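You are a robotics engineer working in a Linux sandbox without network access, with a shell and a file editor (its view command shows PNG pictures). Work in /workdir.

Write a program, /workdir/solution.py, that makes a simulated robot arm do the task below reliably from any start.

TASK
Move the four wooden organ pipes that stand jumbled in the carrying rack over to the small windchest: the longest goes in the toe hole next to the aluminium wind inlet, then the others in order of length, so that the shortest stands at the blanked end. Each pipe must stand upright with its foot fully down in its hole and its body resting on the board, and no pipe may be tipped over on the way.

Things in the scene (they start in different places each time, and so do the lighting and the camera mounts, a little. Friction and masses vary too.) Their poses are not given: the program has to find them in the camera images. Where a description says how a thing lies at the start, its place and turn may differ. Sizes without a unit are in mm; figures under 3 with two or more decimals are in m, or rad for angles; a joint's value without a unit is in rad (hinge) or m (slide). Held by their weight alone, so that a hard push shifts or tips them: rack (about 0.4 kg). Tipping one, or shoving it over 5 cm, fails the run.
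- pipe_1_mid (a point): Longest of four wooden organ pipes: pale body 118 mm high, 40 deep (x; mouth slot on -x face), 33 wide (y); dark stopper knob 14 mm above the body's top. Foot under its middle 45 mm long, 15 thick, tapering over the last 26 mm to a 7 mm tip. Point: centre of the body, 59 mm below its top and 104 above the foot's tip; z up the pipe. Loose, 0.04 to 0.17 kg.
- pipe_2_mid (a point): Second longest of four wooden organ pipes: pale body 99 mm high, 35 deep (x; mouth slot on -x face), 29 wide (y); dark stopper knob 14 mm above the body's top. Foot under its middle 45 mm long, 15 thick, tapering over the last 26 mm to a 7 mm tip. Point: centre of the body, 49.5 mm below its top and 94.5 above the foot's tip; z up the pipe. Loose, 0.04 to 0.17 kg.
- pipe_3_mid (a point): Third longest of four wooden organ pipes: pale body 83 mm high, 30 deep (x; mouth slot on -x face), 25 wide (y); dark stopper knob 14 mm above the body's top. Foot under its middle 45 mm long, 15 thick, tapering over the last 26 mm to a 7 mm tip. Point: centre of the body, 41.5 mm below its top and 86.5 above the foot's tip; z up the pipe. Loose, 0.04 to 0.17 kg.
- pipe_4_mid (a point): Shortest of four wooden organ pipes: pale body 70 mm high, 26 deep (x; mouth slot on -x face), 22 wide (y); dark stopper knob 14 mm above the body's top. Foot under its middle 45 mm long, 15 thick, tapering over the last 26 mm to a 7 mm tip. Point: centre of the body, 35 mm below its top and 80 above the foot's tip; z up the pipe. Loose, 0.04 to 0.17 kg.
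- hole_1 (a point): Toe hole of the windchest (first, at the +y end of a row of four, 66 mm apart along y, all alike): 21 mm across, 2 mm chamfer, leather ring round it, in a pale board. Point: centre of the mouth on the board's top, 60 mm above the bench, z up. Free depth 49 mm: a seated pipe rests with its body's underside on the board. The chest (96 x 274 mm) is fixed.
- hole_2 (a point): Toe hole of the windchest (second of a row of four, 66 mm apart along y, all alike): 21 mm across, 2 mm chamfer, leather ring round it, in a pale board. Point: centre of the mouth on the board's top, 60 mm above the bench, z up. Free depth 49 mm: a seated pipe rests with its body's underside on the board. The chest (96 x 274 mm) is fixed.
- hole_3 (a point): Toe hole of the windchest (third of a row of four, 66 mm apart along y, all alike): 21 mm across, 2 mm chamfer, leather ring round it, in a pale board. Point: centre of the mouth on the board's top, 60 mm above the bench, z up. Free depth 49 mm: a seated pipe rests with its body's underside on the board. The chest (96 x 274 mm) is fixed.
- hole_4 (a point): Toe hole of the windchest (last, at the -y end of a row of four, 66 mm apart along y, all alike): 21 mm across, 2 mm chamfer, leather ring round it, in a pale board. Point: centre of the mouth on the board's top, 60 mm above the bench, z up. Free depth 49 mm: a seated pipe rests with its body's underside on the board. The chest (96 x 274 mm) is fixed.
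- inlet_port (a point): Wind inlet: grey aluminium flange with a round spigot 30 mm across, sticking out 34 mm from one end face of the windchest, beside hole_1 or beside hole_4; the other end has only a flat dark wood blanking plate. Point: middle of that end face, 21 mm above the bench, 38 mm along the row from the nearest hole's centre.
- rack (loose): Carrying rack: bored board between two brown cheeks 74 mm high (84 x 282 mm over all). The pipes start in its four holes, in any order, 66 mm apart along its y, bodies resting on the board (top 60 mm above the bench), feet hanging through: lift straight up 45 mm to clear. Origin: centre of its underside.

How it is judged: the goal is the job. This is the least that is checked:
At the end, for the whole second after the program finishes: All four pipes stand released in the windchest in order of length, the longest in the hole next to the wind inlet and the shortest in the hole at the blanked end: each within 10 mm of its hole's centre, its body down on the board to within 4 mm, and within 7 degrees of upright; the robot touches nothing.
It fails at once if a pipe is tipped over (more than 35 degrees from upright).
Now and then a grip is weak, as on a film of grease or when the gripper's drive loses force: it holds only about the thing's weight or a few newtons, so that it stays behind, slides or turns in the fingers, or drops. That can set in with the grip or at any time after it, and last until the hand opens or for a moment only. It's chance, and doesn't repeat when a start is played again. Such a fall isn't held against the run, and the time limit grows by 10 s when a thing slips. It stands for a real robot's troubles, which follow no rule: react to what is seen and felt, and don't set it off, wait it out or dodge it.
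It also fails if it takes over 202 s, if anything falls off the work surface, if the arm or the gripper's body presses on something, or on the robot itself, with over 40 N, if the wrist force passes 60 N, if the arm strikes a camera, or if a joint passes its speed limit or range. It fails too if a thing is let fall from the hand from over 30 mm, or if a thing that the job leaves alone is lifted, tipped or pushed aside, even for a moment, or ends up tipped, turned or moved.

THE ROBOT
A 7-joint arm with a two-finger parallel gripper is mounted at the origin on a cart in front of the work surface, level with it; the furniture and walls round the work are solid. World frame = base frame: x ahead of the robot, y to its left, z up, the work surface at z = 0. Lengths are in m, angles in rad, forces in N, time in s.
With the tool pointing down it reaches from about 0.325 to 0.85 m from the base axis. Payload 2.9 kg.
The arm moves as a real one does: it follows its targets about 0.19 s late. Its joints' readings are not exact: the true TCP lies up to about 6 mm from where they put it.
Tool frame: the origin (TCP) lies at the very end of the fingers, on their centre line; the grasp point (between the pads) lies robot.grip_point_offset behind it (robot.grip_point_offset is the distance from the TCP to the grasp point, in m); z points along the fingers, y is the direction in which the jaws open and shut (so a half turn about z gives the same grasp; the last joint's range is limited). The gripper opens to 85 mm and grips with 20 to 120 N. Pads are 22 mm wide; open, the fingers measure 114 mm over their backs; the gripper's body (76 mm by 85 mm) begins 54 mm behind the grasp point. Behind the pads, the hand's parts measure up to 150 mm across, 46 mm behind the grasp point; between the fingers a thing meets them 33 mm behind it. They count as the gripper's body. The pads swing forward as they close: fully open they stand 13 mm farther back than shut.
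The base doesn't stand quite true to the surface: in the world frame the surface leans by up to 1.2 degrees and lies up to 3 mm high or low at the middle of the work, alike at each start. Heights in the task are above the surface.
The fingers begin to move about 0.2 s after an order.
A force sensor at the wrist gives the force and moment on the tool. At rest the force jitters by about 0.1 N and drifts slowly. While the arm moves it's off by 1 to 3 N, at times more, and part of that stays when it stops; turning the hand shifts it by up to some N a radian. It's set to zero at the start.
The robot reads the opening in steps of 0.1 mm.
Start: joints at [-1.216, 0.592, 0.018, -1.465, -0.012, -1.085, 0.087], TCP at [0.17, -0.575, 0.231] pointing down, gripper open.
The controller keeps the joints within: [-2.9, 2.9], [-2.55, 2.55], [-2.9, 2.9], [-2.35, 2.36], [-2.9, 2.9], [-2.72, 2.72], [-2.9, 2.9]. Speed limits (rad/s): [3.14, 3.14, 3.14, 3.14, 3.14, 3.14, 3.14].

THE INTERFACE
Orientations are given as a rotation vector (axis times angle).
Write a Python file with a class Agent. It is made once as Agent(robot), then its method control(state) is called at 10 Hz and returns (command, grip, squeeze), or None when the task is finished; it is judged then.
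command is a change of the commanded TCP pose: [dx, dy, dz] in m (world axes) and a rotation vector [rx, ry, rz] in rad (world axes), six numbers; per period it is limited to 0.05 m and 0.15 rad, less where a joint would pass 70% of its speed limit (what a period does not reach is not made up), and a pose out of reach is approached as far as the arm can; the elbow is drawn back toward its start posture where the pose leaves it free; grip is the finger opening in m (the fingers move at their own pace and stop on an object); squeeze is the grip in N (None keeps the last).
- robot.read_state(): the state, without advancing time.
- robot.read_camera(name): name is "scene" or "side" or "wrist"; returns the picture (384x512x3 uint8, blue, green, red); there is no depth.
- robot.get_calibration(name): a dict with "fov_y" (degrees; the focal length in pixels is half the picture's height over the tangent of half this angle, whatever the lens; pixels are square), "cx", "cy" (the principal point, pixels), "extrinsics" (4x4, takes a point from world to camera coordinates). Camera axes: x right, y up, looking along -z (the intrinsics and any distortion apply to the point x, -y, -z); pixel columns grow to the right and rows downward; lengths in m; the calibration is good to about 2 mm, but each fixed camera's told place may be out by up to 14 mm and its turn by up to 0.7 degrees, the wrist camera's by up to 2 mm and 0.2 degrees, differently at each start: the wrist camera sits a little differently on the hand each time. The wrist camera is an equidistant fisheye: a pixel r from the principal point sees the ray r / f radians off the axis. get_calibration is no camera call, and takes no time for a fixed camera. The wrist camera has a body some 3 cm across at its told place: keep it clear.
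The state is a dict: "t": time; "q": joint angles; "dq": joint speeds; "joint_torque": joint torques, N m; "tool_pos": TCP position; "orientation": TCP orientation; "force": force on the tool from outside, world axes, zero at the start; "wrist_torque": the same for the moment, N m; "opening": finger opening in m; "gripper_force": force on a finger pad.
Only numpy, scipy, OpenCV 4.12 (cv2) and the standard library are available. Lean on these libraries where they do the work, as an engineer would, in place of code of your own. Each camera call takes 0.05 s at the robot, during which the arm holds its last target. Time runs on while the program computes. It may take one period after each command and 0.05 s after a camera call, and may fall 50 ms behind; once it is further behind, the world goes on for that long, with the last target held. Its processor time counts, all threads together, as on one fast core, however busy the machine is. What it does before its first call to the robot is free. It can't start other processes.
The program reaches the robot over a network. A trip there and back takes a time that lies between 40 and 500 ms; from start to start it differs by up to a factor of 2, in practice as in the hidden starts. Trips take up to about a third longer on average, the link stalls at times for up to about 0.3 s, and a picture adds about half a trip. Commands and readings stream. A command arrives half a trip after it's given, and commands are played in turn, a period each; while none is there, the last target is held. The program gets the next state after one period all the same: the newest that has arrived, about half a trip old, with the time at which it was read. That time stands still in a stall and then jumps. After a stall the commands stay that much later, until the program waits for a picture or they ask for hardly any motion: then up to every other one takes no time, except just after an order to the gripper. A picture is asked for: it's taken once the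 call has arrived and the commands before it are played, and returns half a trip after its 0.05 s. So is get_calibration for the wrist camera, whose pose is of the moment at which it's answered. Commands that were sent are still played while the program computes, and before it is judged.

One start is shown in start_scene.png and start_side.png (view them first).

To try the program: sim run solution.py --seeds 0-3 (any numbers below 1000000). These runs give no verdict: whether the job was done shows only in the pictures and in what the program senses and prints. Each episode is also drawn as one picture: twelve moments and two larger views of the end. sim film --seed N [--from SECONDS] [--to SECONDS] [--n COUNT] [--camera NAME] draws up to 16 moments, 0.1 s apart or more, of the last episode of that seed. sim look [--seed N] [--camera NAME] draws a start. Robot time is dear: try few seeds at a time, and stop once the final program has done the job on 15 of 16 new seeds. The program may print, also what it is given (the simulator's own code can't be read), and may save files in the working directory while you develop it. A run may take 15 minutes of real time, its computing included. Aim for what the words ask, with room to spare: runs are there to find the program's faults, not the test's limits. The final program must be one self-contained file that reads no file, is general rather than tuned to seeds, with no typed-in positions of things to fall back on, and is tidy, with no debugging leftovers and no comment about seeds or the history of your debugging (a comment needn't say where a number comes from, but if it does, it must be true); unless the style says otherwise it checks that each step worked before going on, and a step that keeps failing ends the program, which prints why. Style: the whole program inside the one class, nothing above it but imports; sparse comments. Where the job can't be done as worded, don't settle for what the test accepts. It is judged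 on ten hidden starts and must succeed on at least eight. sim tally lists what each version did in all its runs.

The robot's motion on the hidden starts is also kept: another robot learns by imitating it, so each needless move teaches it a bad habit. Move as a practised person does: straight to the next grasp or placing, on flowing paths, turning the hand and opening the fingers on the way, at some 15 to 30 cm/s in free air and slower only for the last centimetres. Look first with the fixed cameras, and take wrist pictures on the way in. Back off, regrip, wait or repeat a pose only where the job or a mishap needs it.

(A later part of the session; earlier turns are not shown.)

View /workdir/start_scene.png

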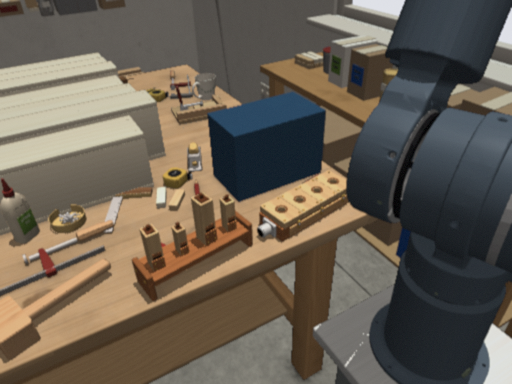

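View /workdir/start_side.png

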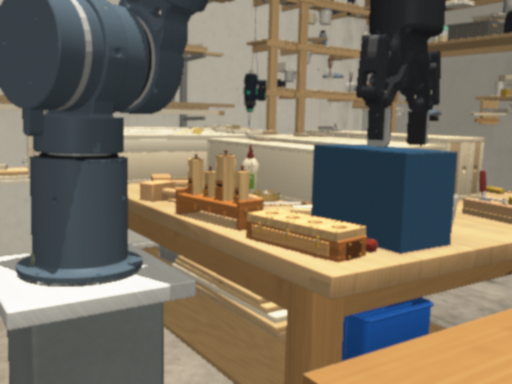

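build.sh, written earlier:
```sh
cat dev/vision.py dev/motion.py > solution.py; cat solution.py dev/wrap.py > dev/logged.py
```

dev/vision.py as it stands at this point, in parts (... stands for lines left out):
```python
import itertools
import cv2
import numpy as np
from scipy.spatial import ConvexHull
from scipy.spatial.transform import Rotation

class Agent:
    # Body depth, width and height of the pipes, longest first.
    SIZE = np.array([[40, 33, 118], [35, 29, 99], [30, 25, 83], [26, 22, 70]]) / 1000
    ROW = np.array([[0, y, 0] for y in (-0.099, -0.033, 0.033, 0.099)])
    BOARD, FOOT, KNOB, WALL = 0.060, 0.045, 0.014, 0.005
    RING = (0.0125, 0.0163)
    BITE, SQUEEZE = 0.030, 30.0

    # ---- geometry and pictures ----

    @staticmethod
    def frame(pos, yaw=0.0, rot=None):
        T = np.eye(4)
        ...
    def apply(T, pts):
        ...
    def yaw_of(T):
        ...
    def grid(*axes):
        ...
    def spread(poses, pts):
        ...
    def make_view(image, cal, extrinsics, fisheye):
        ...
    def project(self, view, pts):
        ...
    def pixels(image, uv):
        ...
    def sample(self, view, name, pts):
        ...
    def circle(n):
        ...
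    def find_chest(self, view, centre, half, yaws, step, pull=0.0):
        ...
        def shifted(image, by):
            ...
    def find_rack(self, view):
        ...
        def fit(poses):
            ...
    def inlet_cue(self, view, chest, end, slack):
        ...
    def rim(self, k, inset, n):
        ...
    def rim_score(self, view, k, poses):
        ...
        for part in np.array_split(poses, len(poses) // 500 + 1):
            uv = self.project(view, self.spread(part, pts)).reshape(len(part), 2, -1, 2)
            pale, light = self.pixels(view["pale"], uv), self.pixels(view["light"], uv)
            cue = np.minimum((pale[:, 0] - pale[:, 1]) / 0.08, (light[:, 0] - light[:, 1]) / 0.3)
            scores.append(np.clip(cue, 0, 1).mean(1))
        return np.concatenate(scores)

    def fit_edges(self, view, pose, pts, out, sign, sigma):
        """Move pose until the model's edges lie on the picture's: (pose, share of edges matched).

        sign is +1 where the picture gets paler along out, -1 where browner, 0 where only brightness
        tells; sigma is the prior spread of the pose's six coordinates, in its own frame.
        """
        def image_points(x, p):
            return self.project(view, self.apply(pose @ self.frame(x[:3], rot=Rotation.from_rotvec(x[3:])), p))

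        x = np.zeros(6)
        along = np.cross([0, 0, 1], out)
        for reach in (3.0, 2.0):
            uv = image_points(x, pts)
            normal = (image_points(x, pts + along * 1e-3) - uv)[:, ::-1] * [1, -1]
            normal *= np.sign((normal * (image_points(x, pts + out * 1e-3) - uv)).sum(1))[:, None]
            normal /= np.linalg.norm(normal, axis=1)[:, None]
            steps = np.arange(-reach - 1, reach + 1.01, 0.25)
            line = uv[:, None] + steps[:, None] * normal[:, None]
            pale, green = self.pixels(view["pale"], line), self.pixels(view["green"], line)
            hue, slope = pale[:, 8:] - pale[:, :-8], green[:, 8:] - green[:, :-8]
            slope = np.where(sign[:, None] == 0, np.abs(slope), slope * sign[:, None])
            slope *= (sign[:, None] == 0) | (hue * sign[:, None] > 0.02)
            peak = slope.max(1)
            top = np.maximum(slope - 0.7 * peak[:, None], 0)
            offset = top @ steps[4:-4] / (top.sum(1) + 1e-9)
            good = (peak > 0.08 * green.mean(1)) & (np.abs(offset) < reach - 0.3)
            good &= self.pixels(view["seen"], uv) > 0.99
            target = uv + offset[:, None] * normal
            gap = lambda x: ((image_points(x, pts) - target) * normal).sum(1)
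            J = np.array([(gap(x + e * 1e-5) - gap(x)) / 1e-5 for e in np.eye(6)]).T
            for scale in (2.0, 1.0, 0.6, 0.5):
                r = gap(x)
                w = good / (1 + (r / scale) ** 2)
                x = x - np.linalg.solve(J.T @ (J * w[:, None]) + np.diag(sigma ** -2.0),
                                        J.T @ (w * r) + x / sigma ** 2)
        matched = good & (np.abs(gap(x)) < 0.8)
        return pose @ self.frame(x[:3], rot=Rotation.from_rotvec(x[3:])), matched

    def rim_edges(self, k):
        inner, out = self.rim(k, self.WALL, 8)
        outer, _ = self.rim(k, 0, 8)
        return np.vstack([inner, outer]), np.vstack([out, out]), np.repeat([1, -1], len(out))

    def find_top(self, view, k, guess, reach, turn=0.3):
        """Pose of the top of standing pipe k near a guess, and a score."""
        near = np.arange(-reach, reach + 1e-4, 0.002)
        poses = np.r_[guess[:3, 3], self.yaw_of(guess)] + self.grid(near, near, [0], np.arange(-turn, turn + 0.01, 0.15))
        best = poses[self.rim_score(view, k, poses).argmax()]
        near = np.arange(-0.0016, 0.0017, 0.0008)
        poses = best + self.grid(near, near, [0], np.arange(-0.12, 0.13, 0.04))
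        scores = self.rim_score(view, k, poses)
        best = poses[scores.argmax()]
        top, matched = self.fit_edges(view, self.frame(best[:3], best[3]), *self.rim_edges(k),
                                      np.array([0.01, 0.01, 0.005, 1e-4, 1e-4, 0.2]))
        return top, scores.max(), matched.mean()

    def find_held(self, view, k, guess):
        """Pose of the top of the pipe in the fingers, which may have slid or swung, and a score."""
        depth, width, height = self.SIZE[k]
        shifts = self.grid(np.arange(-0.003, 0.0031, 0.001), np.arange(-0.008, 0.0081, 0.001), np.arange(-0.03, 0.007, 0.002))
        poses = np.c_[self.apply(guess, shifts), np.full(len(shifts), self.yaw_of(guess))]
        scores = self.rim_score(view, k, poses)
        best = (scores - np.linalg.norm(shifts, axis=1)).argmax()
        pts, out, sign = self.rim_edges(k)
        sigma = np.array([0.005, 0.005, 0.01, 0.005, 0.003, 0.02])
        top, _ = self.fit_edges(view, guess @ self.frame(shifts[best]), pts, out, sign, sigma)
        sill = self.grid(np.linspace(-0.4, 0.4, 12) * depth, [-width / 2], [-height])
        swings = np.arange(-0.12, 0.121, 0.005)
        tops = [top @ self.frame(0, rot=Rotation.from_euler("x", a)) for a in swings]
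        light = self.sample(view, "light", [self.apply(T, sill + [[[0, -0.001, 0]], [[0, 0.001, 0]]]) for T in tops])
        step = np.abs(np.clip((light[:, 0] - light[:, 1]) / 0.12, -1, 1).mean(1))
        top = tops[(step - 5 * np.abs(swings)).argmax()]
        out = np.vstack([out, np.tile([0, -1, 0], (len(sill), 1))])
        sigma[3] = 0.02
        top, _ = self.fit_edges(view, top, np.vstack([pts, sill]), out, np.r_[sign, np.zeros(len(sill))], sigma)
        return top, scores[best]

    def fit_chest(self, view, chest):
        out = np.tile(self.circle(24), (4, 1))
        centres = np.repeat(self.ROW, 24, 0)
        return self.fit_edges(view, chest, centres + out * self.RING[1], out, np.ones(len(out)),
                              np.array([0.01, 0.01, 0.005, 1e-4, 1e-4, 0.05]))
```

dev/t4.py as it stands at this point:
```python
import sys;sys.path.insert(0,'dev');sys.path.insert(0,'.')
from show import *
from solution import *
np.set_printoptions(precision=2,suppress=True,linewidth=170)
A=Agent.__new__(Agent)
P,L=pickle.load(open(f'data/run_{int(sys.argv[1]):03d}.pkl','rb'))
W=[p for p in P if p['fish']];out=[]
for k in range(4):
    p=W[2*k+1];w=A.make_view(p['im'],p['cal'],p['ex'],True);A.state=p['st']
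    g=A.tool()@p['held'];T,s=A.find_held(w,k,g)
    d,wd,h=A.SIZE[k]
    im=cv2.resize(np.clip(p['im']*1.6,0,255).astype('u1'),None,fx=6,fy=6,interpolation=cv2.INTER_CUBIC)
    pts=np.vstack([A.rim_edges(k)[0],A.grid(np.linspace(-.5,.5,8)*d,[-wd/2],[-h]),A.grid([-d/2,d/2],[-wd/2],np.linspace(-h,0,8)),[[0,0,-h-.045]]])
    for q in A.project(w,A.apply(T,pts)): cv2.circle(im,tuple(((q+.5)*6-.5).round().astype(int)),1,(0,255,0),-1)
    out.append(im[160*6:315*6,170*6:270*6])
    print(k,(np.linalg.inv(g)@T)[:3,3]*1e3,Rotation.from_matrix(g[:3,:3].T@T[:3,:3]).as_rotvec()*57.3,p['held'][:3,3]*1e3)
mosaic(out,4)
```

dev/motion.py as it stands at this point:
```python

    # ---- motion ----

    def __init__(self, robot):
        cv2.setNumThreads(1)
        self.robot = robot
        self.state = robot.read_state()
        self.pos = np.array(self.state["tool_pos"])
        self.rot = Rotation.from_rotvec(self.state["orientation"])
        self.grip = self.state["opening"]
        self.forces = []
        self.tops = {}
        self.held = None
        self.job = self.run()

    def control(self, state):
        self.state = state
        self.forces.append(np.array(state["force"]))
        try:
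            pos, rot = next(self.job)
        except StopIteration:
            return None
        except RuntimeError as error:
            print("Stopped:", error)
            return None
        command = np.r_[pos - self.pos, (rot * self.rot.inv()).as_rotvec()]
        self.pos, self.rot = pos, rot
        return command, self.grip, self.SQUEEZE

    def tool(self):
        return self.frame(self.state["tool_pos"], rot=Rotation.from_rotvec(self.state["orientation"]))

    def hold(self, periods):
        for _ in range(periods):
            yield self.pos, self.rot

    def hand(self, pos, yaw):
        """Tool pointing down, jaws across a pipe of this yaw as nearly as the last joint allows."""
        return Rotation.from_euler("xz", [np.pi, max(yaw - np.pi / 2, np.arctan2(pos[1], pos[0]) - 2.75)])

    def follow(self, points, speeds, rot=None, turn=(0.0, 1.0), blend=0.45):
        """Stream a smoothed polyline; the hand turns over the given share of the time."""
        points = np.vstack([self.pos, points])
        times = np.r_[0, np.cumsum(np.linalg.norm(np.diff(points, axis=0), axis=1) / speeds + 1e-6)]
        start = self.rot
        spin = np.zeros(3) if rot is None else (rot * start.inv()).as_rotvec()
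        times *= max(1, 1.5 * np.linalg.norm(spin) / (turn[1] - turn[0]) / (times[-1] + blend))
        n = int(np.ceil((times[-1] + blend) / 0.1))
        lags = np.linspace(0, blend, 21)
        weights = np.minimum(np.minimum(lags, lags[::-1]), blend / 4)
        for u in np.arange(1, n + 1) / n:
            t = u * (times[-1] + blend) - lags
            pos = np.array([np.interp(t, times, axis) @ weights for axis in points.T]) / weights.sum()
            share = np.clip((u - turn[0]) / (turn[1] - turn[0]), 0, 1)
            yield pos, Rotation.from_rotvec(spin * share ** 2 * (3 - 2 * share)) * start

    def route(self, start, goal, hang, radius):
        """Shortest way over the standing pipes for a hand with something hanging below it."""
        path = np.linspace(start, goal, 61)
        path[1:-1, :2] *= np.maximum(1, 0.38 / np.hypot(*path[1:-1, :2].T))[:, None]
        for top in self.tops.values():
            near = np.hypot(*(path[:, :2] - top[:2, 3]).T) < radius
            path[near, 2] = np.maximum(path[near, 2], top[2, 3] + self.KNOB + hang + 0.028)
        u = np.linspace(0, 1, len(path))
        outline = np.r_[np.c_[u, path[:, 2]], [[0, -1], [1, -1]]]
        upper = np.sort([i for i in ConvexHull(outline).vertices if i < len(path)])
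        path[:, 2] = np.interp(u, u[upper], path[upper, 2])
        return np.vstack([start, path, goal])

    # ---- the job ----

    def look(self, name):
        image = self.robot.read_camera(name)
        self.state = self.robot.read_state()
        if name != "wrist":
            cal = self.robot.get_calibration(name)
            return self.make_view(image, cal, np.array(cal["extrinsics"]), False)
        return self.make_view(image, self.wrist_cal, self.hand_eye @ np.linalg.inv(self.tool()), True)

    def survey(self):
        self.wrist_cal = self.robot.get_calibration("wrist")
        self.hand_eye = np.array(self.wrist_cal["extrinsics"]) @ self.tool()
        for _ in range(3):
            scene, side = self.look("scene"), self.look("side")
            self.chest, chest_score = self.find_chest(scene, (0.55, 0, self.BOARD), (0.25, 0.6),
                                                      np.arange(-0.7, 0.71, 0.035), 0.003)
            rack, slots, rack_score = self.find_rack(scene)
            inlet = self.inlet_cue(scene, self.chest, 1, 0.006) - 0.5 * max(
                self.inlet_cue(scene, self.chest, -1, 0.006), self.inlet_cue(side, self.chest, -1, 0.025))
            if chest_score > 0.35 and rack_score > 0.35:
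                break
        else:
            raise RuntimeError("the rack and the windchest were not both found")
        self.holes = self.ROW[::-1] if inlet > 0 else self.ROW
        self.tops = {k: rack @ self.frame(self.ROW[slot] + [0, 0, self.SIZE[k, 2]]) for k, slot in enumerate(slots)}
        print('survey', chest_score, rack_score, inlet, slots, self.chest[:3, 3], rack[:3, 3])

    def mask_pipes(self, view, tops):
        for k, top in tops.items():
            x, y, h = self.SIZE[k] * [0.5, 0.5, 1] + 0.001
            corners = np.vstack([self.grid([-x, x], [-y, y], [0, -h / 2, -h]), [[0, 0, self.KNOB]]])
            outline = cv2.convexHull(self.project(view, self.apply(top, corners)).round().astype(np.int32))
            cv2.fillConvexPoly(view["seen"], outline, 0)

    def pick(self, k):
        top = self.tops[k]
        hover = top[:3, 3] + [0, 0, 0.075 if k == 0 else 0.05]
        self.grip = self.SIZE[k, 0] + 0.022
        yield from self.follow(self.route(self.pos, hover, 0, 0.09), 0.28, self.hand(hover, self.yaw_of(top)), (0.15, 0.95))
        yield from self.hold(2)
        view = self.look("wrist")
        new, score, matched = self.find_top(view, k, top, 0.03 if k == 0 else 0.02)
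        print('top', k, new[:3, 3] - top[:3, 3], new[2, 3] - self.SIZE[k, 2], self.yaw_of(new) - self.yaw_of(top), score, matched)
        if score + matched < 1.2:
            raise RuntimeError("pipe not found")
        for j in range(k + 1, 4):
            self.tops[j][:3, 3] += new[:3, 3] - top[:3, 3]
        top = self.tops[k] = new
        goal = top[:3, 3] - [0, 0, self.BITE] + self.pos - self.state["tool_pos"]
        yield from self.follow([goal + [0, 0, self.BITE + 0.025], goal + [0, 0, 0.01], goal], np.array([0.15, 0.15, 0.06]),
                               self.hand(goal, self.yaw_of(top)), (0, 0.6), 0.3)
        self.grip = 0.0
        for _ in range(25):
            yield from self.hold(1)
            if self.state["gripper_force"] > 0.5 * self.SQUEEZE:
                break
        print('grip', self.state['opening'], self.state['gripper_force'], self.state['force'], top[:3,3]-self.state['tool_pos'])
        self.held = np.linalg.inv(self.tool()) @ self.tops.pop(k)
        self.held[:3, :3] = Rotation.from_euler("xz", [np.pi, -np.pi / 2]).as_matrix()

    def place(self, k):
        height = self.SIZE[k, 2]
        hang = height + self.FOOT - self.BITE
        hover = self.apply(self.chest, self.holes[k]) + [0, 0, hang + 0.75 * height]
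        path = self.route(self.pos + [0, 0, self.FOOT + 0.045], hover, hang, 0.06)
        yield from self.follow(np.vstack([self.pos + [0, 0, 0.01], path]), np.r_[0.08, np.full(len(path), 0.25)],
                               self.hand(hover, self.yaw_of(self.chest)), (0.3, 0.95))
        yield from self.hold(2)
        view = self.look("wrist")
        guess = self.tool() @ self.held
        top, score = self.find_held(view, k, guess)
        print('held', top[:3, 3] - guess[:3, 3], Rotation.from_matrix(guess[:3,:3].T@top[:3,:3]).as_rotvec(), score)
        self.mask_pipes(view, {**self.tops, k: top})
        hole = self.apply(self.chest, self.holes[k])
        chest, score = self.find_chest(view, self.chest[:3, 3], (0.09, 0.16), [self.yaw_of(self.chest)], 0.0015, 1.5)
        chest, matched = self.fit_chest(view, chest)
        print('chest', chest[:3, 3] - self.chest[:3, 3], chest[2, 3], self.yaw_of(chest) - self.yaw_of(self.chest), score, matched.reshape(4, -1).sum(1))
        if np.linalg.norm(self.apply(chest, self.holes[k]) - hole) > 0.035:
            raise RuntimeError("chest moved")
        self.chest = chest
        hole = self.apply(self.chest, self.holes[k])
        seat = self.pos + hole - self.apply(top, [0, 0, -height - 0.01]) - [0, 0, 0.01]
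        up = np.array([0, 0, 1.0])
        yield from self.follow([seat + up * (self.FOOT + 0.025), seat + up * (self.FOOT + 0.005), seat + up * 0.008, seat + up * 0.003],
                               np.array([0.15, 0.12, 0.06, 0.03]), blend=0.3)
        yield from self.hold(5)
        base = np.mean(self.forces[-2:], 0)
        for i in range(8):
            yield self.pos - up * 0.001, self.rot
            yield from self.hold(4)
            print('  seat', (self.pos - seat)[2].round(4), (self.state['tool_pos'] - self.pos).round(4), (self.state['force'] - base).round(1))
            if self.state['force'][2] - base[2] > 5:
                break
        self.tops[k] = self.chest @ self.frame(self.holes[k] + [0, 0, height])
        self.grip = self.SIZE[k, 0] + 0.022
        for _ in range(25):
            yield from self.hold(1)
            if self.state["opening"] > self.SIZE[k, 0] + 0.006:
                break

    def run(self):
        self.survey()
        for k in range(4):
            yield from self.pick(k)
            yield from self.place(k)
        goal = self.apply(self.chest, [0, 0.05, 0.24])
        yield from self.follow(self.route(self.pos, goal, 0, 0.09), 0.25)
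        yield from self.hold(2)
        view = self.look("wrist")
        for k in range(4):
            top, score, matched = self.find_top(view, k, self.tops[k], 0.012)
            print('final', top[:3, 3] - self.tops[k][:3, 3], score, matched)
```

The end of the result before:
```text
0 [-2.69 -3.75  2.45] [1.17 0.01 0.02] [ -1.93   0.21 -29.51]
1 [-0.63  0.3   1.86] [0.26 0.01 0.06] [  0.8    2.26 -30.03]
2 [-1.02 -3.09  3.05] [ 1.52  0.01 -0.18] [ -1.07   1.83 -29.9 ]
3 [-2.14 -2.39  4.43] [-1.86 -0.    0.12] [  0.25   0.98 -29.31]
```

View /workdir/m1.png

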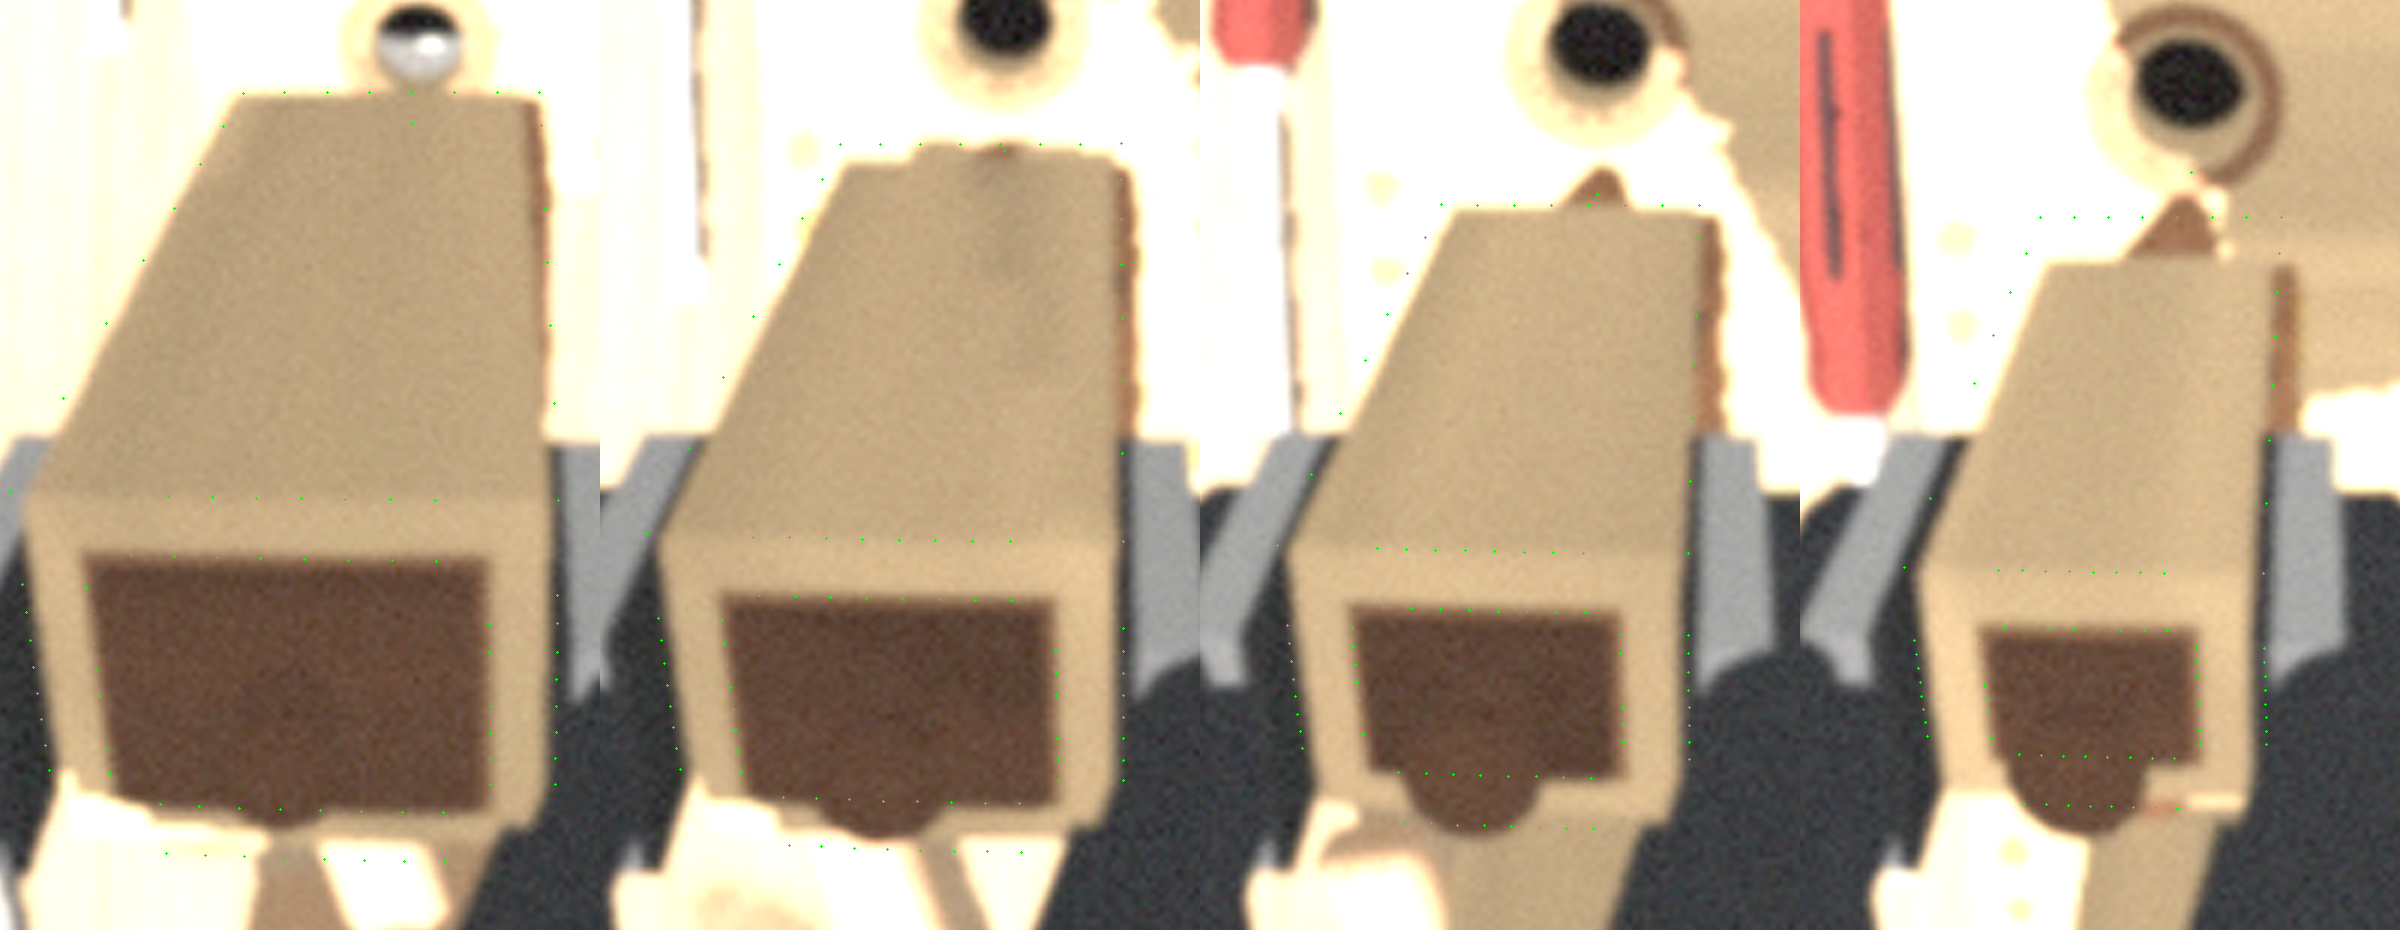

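```bash
cd /workdir; python3 - <<'E'
s=open('dev/vision.py').read()
s=s.replace('def fit_edges(self, view, pose, pts, out, sign, sigma):','def fit_edges(self, view, pose, pts, out, sign, brown, sigma):')
a=s.index('        """Move pose until'); b=s.index('        def image_points')
s=s[:a]+'''        """Move pose until the model's level edges lie on the picture's: (pose, which were matched).

        sign is +1 where the picture gets brighter along out, -1 where darker, 0 where either; brown
        marks edges whose darker side must be browner; sigma is the prior spread of the pose.
        """
'''+s[b:]
s=s.replace('slope *= (sign[:, None] == 0) | (hue','slope *= ~brown[:, None] | (hue')
a=s.index('    def rim_edges'); b=s.index('    def find_top')
s=s[:a]+s[b:]
s=s.replace('''        top, matched = self.fit_edges(view, self.frame(best[:3], best[3]), *self.rim_edges(k),
                                      np.array([0.01, 0.01, 0.005, 1e-4, 1e-4, 0.2]))
''','''        (inner, out), (outer, _) = self.rim(k, self.WALL, 8), self.rim(k, 0, 8)
        top, matched = self.fit_edges(view, self.frame(best[:3], best[3]), np.r_[inner, outer], np.r_[out, out],
                                      np.repeat([1, -1], 32), np.full(64, True), [0.01, 0.01, 0.005, 1e-4, 1e-4, 0.2])
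''')
s=s.replace('''        x = np.zeros(6)
''','''        x, sigma = np.zeros(6), np.array(sigma)
''')
s=s.replace('''np.ones(len(out)),
                              np.array([0.01, 0.01, 0.005, 1e-4, 1e-4, 0.05]))''','''np.ones(96), np.full(96, True),
                              [0.01, 0.01, 0.005, 1e-4, 1e-4, 0.05])''')
a=s.index('        pts, out, sign = self.rim_edges(k)'); b=s.index('    def fit_chest')
s=s[:a]+'''        (inner, out), (outer, _) = self.rim(k, self.WALL, 8), self.rim(k, 0, 8)
        # The stopper stands a little proud of the rim; the pipe's flanks show against the dark pads.
        inner[:, 2] = np.where(out[:, 1] < 0, 0.0007, 0.0015)
        edges = (np.r_[inner[:24], outer[:16]], np.r_[out[:24], out[:16]], np.repeat([1, -1], [24, 16]), np.arange(40) < 24)
        top, _ = self.fit_edges(view, guess @ self.frame(shifts[best]), *edges, [0.005, 0.005, 0.01, 1e-3, 1e-3, 0.02])
        sill = self.grid(np.linspace(-0.45, 0.45, 16) * depth, [-width / 2], [-height])
        swings = np.arange(-0.15, 0.151, 0.003)
        tops = [top @ self.frame(0, rot=Rotation.from_euler("x", a)) for a in swings]
        across = np.array([0.001, -0.001, 0.003, 0.006])[:, None, None] * [0, 1, 0]
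        uv = self.project(view, [self.apply(T, sill + across) for T in tops])
        step, face = 0, 0
        for name, unit in (("light", 0.25), ("pale", 0.1)):
            lines = self.pixels(view[name], uv) / unit
            step = step + np.abs(lines[:, 0] - lines[:, 1])
            face = face + np.abs(lines[:, 2:] - np.median(lines[:, 2:], axis=(1, 2), keepdims=True)).mean(1)
        cue = np.clip(step - 0.2, 0, 1).mean(1) + 0.02 * step.mean(1) - np.clip(face - 0.2, 0, 1).mean(1)
        cue = np.where(cue > 0.3, cue, 0) - 6 * np.abs(swings)
        return tops[cue.argmax()], scores[best]

'''+s[b:]
open('dev/vision.py','w').write(s)
E
sed -i 's/A.rim_edges(k)\[0\]/A.rim(k,0,8)[0]/' dev/t4.py; sh dev/build.sh; python3 dev/t4.py 1
```

View /workdir/m1.png

```text
0 [-2.32 -2.32 -0.79] [ 0.52 -0.   -0.05] [ -1.93   0.21 -29.51]
1 [-0.24  1.99 -1.62] [ 0.34  0.   -0.01] [  0.8    2.26 -30.03]
2 [-0.63 -1.34 -0.53] [ 0.34  0.   -0.05] [ -1.07   1.83 -29.9 ]
3 [-0.98  1.72 -2.58] [ 0.    0.   -0.06] [  0.25   0.98 -29.31]
```

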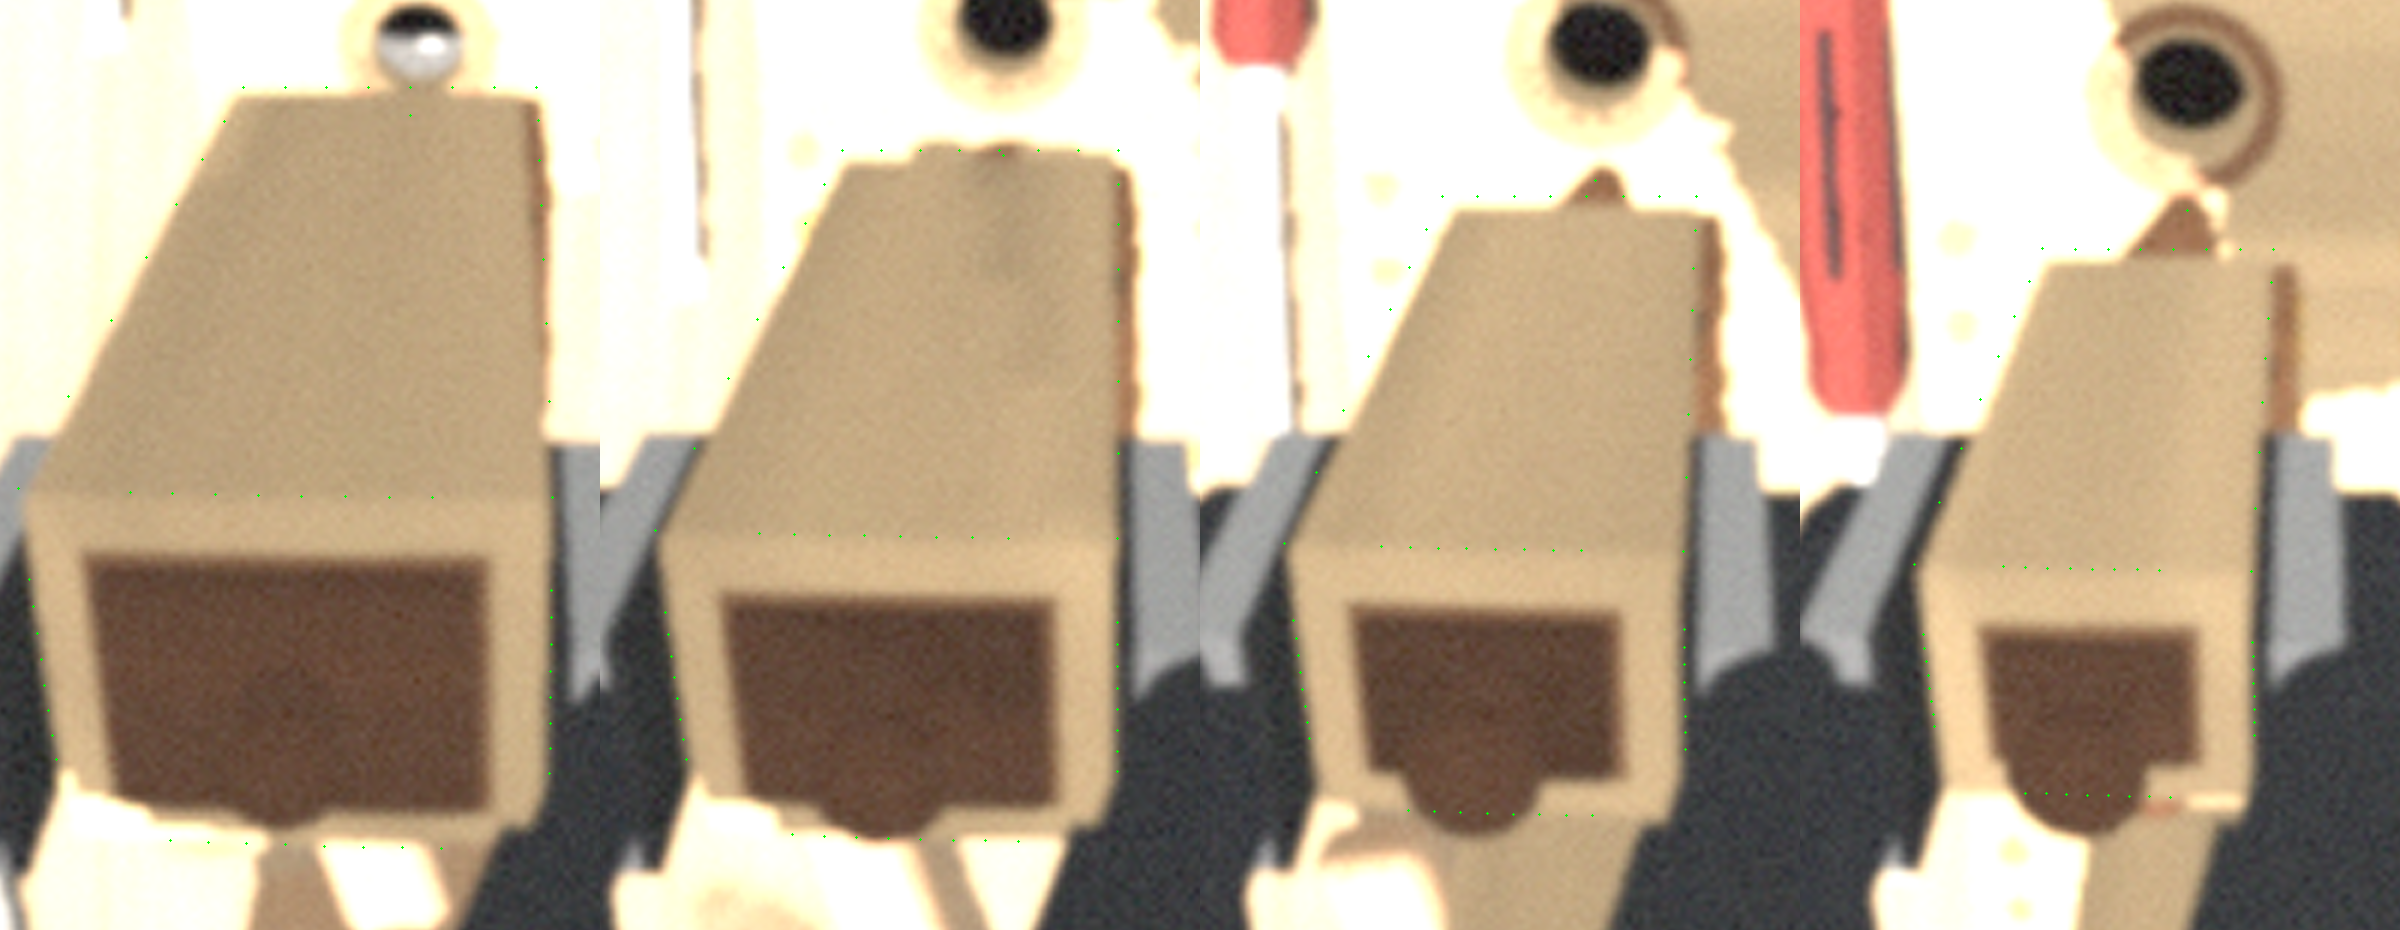

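```bash
cd /workdir; python3 - <<'E'
s=open('dev/vision.py').read()
s=s.replace('''        cue = np.clip(step - 0.2, 0, 1).mean(1) + 0.02 * step.mean(1) - np.clip(face - 0.2, 0, 1).mean(1)
        cue = np.where(cue > 0.3, cue, 0) - 6 * np.abs(swings)
        return tops[cue.argmax()], scores[best]
''','''        cue = np.clip(step - 0.2, 0, 1).mean(1) - np.clip(face - 0.2, 0, 1).mean(1)
        i = (np.where(cue > 0.3, cue, 0) - 6 * np.abs(swings)).argmax()
        if cue[i] > 0.3:
            green = self.pixels(view["green"], uv)
            i = (np.abs(green[:, 0] - green[:, 1]).mean(1) * (np.abs(swings - swings[i]) < 0.002 / height)).argmax()
        return tops[i], scores[best]
''').replace('0.030, 30.0','0.030, 20.0').replace('return top, scores.max(), matched.mean()','return top, scores.max() + matched.mean()')
open('dev/vision.py','w').write(s)
s=open('dev/motion.py').read()
a=s.index('    # ---- the job ----')
s=s[:a].replace('''        self.forces = []
''','').replace('''        self.forces.append(np.array(state["force"]))
''','').replace('''        self.held = None
''','''        self.held = None
''').replace('''        for top in self.tops.values():
            near = np.hypot(*(path[:, :2] - top[:2, 3]).T) < radius
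            path[near, 2] = np.maximum(path[near, 2], top[2, 3] + self.KNOB + hang + 0.028)
''','''        racked = [k for k in self.tops if k in self.slots]
        for k, top in self.tops.items():
            # Until a close look, any pipe in the rack may be the tallest one left.
            height = top[2, 3] + (self.SIZE[min(racked), 2] - self.SIZE[k, 2] if k in racked else 0)
            near = np.hypot(*(path[:, :2] - top[:2, 3]).T) < radius
            path[near, 2] = np.maximum(path[near, 2], height + self.KNOB + hang + 0.028)
''').replace('''    def route(''','''    def until(self, steps, alarm):
        """Play steps unless the alarm goes off first; tell whether it did."""
        for step in steps:
            if alarm():
                return True
            yield step
        return bool(alarm())

    def brake(self):
        for share in (0.7, 0.4, 0.15):
            self.step = self.step * share
            yield self.pos + self.step, self.rot

    def route(''').replace('''        self.pos, self.rot = pos, rot
''','''        self.pos, self.rot, self.step = pos, rot, command[:3]
''').replace('for share in (0.7, 0.4, 0.15):\n            self.step = self.step * share\n            yield self.pos + self.step, self.rot','for share in (0.75, 0.6, 0.4):\n            yield self.pos + self.step * share, self.rot')
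s+='''    # ---- the job ----

    def look(self, name):
        image = self.robot.read_camera(name)
        self.state = self.robot.read_state()
        if name != "wrist":
            cal = self.robot.get_calibration(name)
            return self.make_view(image, cal, np.array(cal["extrinsics"]), False)
        return self.make_view(image, self.wrist_cal, self.hand_eye @ np.linalg.inv(self.tool()), True)

    def survey(self):
        self.wrist_cal = self.robot.get_calibration("wrist")
        self.hand_eye = np.array(self.wrist_cal["extrinsics"]) @ self.tool()
        for _ in range(3):
            scene, side = self.look("scene"), self.look("side")
            self.chest, chest_score = self.find_chest(scene, (0.55, 0, self.BOARD), (0.25, 0.6),
                                                      np.arange(-0.7, 0.71, 0.035), 0.003)
            self.rack, slots, rack_score = self.find_rack(scene)
            inlet = self.inlet_cue(scene, self.chest, 1, 0.006) - 0.5 * max(
                self.inlet_cue(scene, self.chest, -1, 0.006), self.inlet_cue(side, self.chest, -1, 0.025))
            if chest_score > 0.35 and rack_score > 0.35:
                break
        else:
            raise RuntimeError("the rack and the windchest were not both found")
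        self.holes = self.ROW[::-1] if inlet > 0 else self.ROW
        self.slots = dict(enumerate(slots))
        self.tops = {k: self.in_rack(k, slot) for k, slot in self.slots.items()}
        print('survey %.2f %.2f %.2f' % (chest_score, rack_score, inlet), np.array(slots), self.chest[:3, 3], self.rack[:3, 3])#D

    def in_rack(self, k, slot):
        return self.rack @ self.frame(self.ROW[slot] + [0, 0, self.SIZE[k, 2]])

    def in_chest(self, k):
        return self.chest @ self.frame(self.holes[k] + [0, 0, self.SIZE[k, 2]])

    def mask_pipes(self, view, tops):
        for k, top in tops.items():
            x, y, h = self.SIZE[k] * [0.5, 0.5, 1] + 0.001
            corners = np.vstack([self.grid([-x, x], [-y, y], [0, -h / 2, -h]), [[0, 0, self.KNOB]]])
            outline = cv2.convexHull(self.project(view, self.apply(top, corners)).round().astype(np.int32))
            cv2.fillConvexPoly(view["seen"], outline, 0)

    def load(self, base):
        return np.array(self.state["force"]) - base

    def lost(self, k):
        return self.state["opening"] < self.SIZE[k, 0] - 0.005

    def release(self, k):
        self.grip = self.SIZE[k, 0] + 0.024
        if not (yield from self.until(self.hold(30), lambda: self.state["opening"] > self.SIZE[k, 0] + 0.005)):
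            raise RuntimeError("the fingers do not open")

    def back_off(self, rise):
        """Drop the targets that ran ahead of a blocked hand, and rise."""
        here = np.array(self.state["tool_pos"])
        while np.linalg.norm(here - self.pos) > 1e-6:
            yield self.pos + (here - self.pos) / max(1, np.linalg.norm(here - self.pos) / 0.03), self.rot
        yield from self.follow([here + [0, 0, rise]], 0.12, blend=0.3)

    def approach(self, k):
        """Come over pipe k in the rack and measure it; tell whether it is there."""
        tried = set()
        while True:
            hover = self.tops[k][:3, 3] + [0, 0, 0.075 if k == 0 else 0.05]
            yield from self.follow(self.route(self.pos, hover, 0, 0.09), 0.28,
                                   self.hand(hover, self.yaw_of(self.tops[k])), (0.15, 0.95))
            yield from self.hold(2)
            view = self.look("wrist")
            here = self.slots[k]
            tried.add(here)
            for j in sorted(self.slots, key=lambda j: abs(self.slots[j] - here)):
                top, score = self.find_top(view, k, self.in_rack(k, self.slots[j]), 0.03)
                print('top', k, j, top[:3, 3] - self.in_rack(k, self.slots[j])[:3, 3], 'z %.4f yaw %.2f score %.2f' % (top[2, 3] - self.SIZE[k, 2], self.yaw_of(top) - self.yaw_of(self.rack), score))#D
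                if score > self.SURE:
                    self.rack[:3, 3] += top[:3, 3] - self.in_rack(k, self.slots[j])[:3, 3]
                    break
            else:
                j = next((j for j, slot in self.slots.items() if slot not in tried), None)
                if j is None:
                    return False
            self.slots[k], self.slots[j] = self.slots[j], here
            self.tops.update({i: self.in_rack(i, slot) for i, slot in self.slots.items()})
            if score > self.SURE and j == k:
                self.tops[k] = top
                return True
            if self.slots[k] in tried:
                return False

    def grasp(self, k):
        top = self.tops[k]
        goal = top[:3, 3] - [0, 0, self.BITE] + self.pos - self.state["tool_pos"]
        base = np.array(self.state["force"])
        descent = self.follow(goal + np.outer([self.BITE + 0.025, 0.01, 0], self.UP), np.array([0.15, 0.15, 0.06]),
                              self.hand(goal, self.yaw_of(top)), (0, 0.6), 0.3)
        blocked = yield from self.until(descent, lambda: self.load(base)[2] > 10)
        if not blocked:
            self.grip = 0.0
            yield from self.until(self.hold(30), lambda: self.state["gripper_force"] > 0.5 * self.SQUEEZE or
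                                  self.state["opening"] < self.SIZE[k, 0] + 0.001)
            yield from self.until(self.hold(3), lambda: self.state["gripper_force"] > 0.5 * self.SQUEEZE)
        print('grip %.4f %.1f' % (self.state['opening'], self.state['gripper_force']), self.load(base), top[:3,3]-self.state['tool_pos'])#D
        if blocked or abs(self.state["opening"] - self.SIZE[k, 0]) > 0.003 or self.state["gripper_force"] < 0.4 * self.SQUEEZE:
            self.grip = self.SIZE[k, 0] + 0.024
            yield from self.back_off(0) if blocked else self.release(k)
            return False
        self.held = np.linalg.inv(self.tool()) @ self.tops.pop(k)
        self.held[:3, :3] = Rotation.from_euler("xz", [np.pi, -np.pi / 2]).as_matrix()
        return True

    def carry(self, k):
        """Lift pipe k clear and bring it over its hole; tell whether it is still in the hand."""
        hang = self.SIZE[k, 2] + self.FOOT - self.BITE
        hover = self.apply(self.chest, self.holes[k]) + self.UP * (hang + 0.75 * self.SIZE[k, 2])
        path = np.vstack([self.pos + self.UP * 0.01, self.route(self.pos + self.UP * (self.FOOT + 0.045), hover, hang, 0.06)])
        steps = self.follow(path, np.r_[0.06, np.full(len(path) - 1, 0.25)], self.hand(hover, self.yaw_of(self.chest)), (0.3, 0.95))
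        if (yield from self.until(itertools.chain(steps, self.hold(2)), lambda: self.lost(k))):
            yield from self.brake()
            return False
        return True

    def aim(self, k):
        """Tool position and orientation that seat the held pipe, from one picture of it and its hole."""
        view = self.look("wrist")
        guess = self.tool() @ self.held
        top, score = self.find_held(view, k, guess)
        print('held', top[:3, 3] - guess[:3, 3], Rotation.from_matrix(guess[:3,:3].T@top[:3,:3]).as_rotvec(), round(score,2))#D
        if score < 0.6 or self.lost(k):
            return None
        self.held = np.linalg.inv(self.tool()) @ top
        self.mask_pipes(view, {**self.tops, k: top})
        chest, score = self.find_chest(view, self.chest[:3, 3], (0.09, 0.2), [self.yaw_of(self.chest)], 0.0015, 1.5)
        chest, matched = self.fit_chest(view, chest)
        print('chest', chest[:3, 3] - self.chest[:3, 3], 'z %.4f dyaw %.3f %.2f' % (chest[2, 3], self.yaw_of(chest) - self.yaw_of(self.chest), score), matched.reshape(4, -1).sum(1))#D
        if matched.sum() < 12:
            return None
        self.chest = chest
        upright = self.frame(self.in_chest(k)[:3, 3], self.yaw_of(top))
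        goal = upright @ np.linalg.inv(self.held)
        return goal[:3, 3] + self.pos - self.state["tool_pos"], Rotation.from_matrix(goal[:3, :3] @ self.tool()[:3, :3].T) * self.rot

    def seat(self, k):
        """Lower the held pipe into its hole until its body meets the board; tell whether it got there."""
        for _ in range(3):
            goal = self.aim(k)
            if self.lost(k):
                return False
            if goal is None:
                continue
            pos, rot = goal
            base = np.array(self.state["force"])
            above = np.r_[pos[:2], min(self.pos[2], pos[2] + self.FOOT + 0.025)]
            steps = self.follow(np.vstack([above, pos + np.outer([self.FOOT + 0.005, 0.008, 0.002], self.UP)]),
                                np.array([0.15, 0.12, 0.06, 0.03]), rot, (0, 0.4), 0.3)
            creep = ((pos + self.UP * dz, rot) for dz in np.arange(0.002, -0.008, -0.0004))
            touched = yield from self.until(itertools.chain(steps, creep), lambda: self.load(base)[2] > 5 or self.lost(k))
            short = self.state["tool_pos"][2] - pos[2]
            print('seat', touched, 'short %.4f cmd %.4f' % (short, self.pos[2] - pos[2]), self.load(base).round(1))#D
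            if short < 0.006 or self.lost(k):
                self.grip = self.SIZE[k, 0] + 0.024
                yield self.pos + self.UP * np.clip(pos[2] + short - self.pos[2], 0, 0.03), self.rot
                yield from self.release(k)
                return True
            yield from self.back_off(self.FOOT + 0.75 * self.SIZE[k, 2] - short)
            yield from self.hold(2)
        raise RuntimeError(f"pipe {k + 1} does not go into its hole")

    def transfer(self, k):
        for _ in range(4):
            self.grip = max(self.SIZE[k, 0] + 0.024, min(self.grip, self.SIZE[k, 0] + 0.03))
            if not (yield from self.approach(k)):
                raise RuntimeError(f"pipe {k + 1} is not in the rack")
            if not (yield from self.grasp(k)):
                continue
            if (yield from self.carry(k)) and (yield from self.seat(k)):
                del self.slots[k]
                self.tops[k] = self.in_chest(k)
                return
            print('LOST', k, self.state['t'])#D
            self.tops[k] = self.in_rack(k, self.slots[k])
        raise RuntimeError(f"pipe {k + 1} could not be held")

    def run(self):
        self.survey()
        for k in range(4):
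            yield from self.transfer(k)
        goal = self.apply(self.chest, [0, 0.05, 0.24])
        yield from self.follow(self.route(self.pos, goal, 0, 0.09), 0.25)
        yield from self.hold(2)
        view = self.look("wrist")
        for k in range(4):
            top, score = self.find_top(view, k, self.tops[k], 0.012)
            print('final', top[:3, 3] - self.in_chest(k)[:3, 3], round(score,2))#D
'''
open('dev/motion.py','w').write(s)
E
sed -i 's/^    BITE, SQUEEZE.*/&\n    SURE = 1.2\n    UP = np.array([0.0, 0.0, 1.0])/' dev/vision.py; sh dev/build.sh; sim run dev/logged.py --seeds 1-3
```

```text
seed 1: ran (60.54 s, 1.21 s of it while the program computed)
  peaks (forces smoothed over 0.04 s; joint_speed as a share of its limit): {'wrist_N': 57.73, 'joint_speed': 0.29}
  printed:
    survey 0.84 0.91 -0.50 [0 3 1 2] [ 0.483 -0.045  0.06 ] [0.492 0.286 0.06 ]
    data/run_002.pkl
    top 0 0 [-0.0036  0.0037 -0.0012] z 0.0588 yaw 0.05 score 1.78
    grip 0.0397 23.1 [1.6683 0.7739 7.6365] [0.001  0.0025 0.0305]
    held [-0.0018 -0.0024 -0.0007] [ 0.018  -0.     -0.0013] 1.0
    chest [ 0.0061 -0.0087 -0.0016] z 0.0584 dyaw 0.001 0.42 [24  0  0  0]
    seat True short 0.0180 cmd 0.0023 [-3.7  3.1 46.2]
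    held [ 0.0001 -0.      0.0001] [0.018  0.     0.0002] 1.0
    chest [ 0.0003  0.0023 -0.0013] z 0.0571 dyaw 0.000 0.39 [23  0  0  0]
    seat True short 0.0182 cmd 0.0023 [-4.6  3.9 47.9]
    held [ 0.0001  0.0003 -0.0003] [ 0.006  -0.     -0.0015] 1.0
    chest [ 0.0003  0.0006 -0.0005] z 0.0566 dyaw 0.002 0.33 [17  0  0  1]
    seat True short -0.0009 cmd -0.0032 [-0.4  2.3  8.7]
    top 1 1 [-0.0008 -0.002   0.0011] z 0.0599 yaw 0.10 score 1.80
    grip 0.0347 23.8 [-1.5938  0.0149  5.7303] [-0.0011 -0.0004  0.0301]
    held [ 0.0004 -0.0017 -0.0023] [ 0.051  -0.0001 -0.004 ] 0.99
    chest [-0.0006 -0.0019  0.0001] z 0.0567 dyaw -0.000 0.42 [ 0 23  0  0]
    seat False short -0.0058 cmd -0.0076 [-0.   0.3  2.5]
    top 2 2 [-0.0011  0.0019 -0.0029] z 0.0570 yaw -0.09 score 1.75
    grip 0.0296 15.2 [-0.5387  0.7018  7.2226] [ 0.     -0.0021  0.0296]
    held [-0.0006 -0.0018  0.0001] [0.015  0.     0.0004] 0.94
    chest [0.0106 0.0056 0.0001] z 0.0568 dyaw 0.000 0.41 [0 0 1 0]
    held [-0.0002 -0.0003  0.0006] [0.003 0.    0.   ] 0.95
    chest [0.0105 0.0061 0.    ] z 0.0568 dyaw 0.000 0.42 [0 0 1 0]
    held [-0.0001 -0.0001  0.0002] [0.     0.     0.0002] 0.95
    chest [-0.0008  0.0002  0.0011] z 0.0578 dyaw 0.006 0.42 [ 0  0 20  1]
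    seat False short -0.0058 cmd -0.0076 [ 0.1 -0.3  3.6]
    top 3 3 [-0.0058 -0.0026  0.0016] z 0.0586 yaw 0.02 score 1.77
    grip 0.0257 21.0 [-0.7307 -0.0176  0.3143] [-0.0001 -0.0023  0.0298]
    held [-0.0011 -0.0031  0.0015] [ 0.021  -0.     -0.0018] 0.91
    chest [-0.0016 -0.0007  0.0007] z 0.0585 dyaw 0.004 0.42 [ 0  0  6 22]
    seat True short 0.0010 cmd -0.0012 [-1.4  0.3  9.1]
    final [ 0.0036  0.0004 -0.004 ] 1.86
    final [ 0.0036 -0.0012 -0.0023] 1.7
    final [ 0.003  -0.0007 -0.0009] 1.75
    final [ 0.0029 -0.0027  0.0021] 1.28
seed 2: ran (47.89 s, 0.93 s of it while the program computed)
  peaks (forces smoothed over 0.04 s; joint_speed as a share of its limit): {'wrist_N': 21.34, 'joint_speed': 0.28}
  printed:
    survey 0.82 0.79 -0.50 [1 0 3 2] [0.525 0.282 0.06 ] [ 0.406 -0.038  0.06 ]
    data/run_004.pkl
    top 0 0 [ 0.018  -0.0128 -0.0075] z 0.0525 yaw -0.05 score 2.00
    grip 0.0398 24.5 [0.8001 0.0997 5.5082] [0.0009 0.0033 0.0297]
    held [-0.0037 -0.0024  0.0035] [ 0.018  -0.0001 -0.0072] 1.0
    chest [ 0.0158 -0.0096 -0.0024] z 0.0576 dyaw 0.004 0.41 [24  0  0  0]
    seat True short 0.0002 cmd -0.0020 [-4.6 -1.9  8.2]
    top 1 1 [-0.0098 -0.0051  0.0001] z 0.0526 yaw -0.07 score 1.98
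    grip 0.0350 22.2 [0.0087 0.0577 1.7935] [0.0009 0.0022 0.0319]
    held [-0.0028  0.0002  0.0008] [ 0.006  -0.     -0.0021] 0.94
    chest [-0.0015 -0.0027 -0.0027] z 0.0548 dyaw 0.000 0.43 [ 0 24  0  0]
    seat True short 0.0043 cmd 0.0016 [-3.6  2.7  9.5]
    top 2 2 [0.0041 0.0014 0.0024] z 0.0550 yaw -0.17 score 1.89
    grip 0.0297 24.2 [-1.629  -0.1672  8.6351] [0.0012 0.001  0.032 ]
    held [-0.0027  0.0016  0.0012] [ 0.012  -0.     -0.0015] 0.93
    chest [-0.002   0.002   0.0007] z 0.0556 dyaw 0.000 0.42 [ 0  0 24  0]
    seat True short 0.0021 cmd -0.0012 [-2.3  0.  10.5]
    top 3 3 [-0.0091  0.001  -0.0021] z 0.0529 yaw 0.01 score 1.78
    grip 0.0258 10.1 [0.4487 0.2692 5.2185] [0.0021 0.0002 0.0338]
    held [-0.0042  0.0005  0.0043] [ 0.024  -0.     -0.0017] 0.88
    chest [-0.0006 -0.      0.0012] z 0.0568 dyaw 0.011 0.47 [ 0  1  4 24]
    seat True short 0.0023 cmd -0.0008 [-2.  -0.3  7.8]
    final [0.0018 0.0001 0.0008] 1.53
    final [ 0.0019 -0.005  -0.0035] 1.8
    final [ 0.0023 -0.0006 -0.0037] 1.83
    final [ 0.0013 -0.0013 -0.0012] 1.64
seed 3: ran (49.96 s, 1.52 s of it while the program computed)
  peaks (forces smoothed over 0.04 s; joint_speed as a share of its limit): {'wrist_N': 40.94, 'joint_speed': 0.24}
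  printed:
    survey 0.80 0.91 0.96 [1 0 2 3] [ 0.48  -0.069  0.06 ] [0.468 0.272 0.06 ]
    data/run_003.pkl
    top 0 0 [-0.007  -0.0038 -0.0017] z 0.0583 yaw -0.15 score 1.80
    grip 0.0397 22.6 [-0.2882 -0.1166  7.5175] [0.0016 0.0008 0.031 ]
    held [-0.0034  0.001   0.0006] [ 0.015  -0.     -0.0036] 0.95
    chest [-0.005  -0.0025 -0.0032] z 0.0568 dyaw 0.003 0.76 [15 19 11 21]
    seat True short 0.0028 cmd 0.0004 [-1.5 -3.1  6.1]
    top 1 1 [-0.0023  0.0021  0.0017] z 0.0601 yaw 0.06 score 1.77
    grip 0.0346 23.9 [0.3632 0.8288 5.9854] [0.0001 0.0017 0.0298]
    held [-0.0022  0.0014 -0.0018] [-0.045   0.0001 -0.0026] 1.0
    chest [ 0.001   0.0033 -0.0014] z 0.0554 dyaw 0.004 0.69 [19 12 18  0]
    seat True short 0.0038 cmd 0.0012 [-2.  -2.  11.9]
    top 2 2 [ 0.0017  0.0015 -0.0006] z 0.0595 yaw -0.15 score 1.77
    grip 0.0296 24.1 [-0.0673 -0.2896  4.028 ] [-0.0006  0.0013  0.0296]
    held [-0.0028 -0.0042  0.001 ] [ 0.03   -0.     -0.0015] 0.94
    chest [ 0.0003 -0.0019  0.0005] z 0.0559 dyaw 0.004 0.54 [ 7 24  0  0]
    seat True short 0.0050 cmd 0.0012 [-4.1  0.8 27.1]
    top 3 3 [-0.0024 -0.0022  0.0021] z 0.0616 yaw 0.02 score 1.66
    grip 0.0257 25.4 [-0.3899 -0.0816  3.7289] [-0.      0.0015  0.0302]
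    held [-0.0022 -0.0017 -0.0037] [ 0.021  -0.     -0.0008] 0.87
    chest [ 0.0004 -0.0005  0.0018] z 0.0577 dyaw -0.003 0.39 [22  0  0  0]
    seat True short -0.0003 cmd -0.0024 [-0.4  0.8  5.6]
    final [ 0.0008 -0.0021  0.0027] 1.34
    final [0.0015 0.0033 0.0003] 1.56
    final [ 0.0031 -0.0006 -0.0043] 1.66
    final [ 0.0014 -0.0019 -0.0011] 1.83
seed 1 drawn, picture: /workdir/pics/film_9_1.png
seed 2 drawn, picture: /workdir/pics/film_9_2.png
seed 3 drawn, picture: /workdir/pics/film_9_3.png
3 run
```

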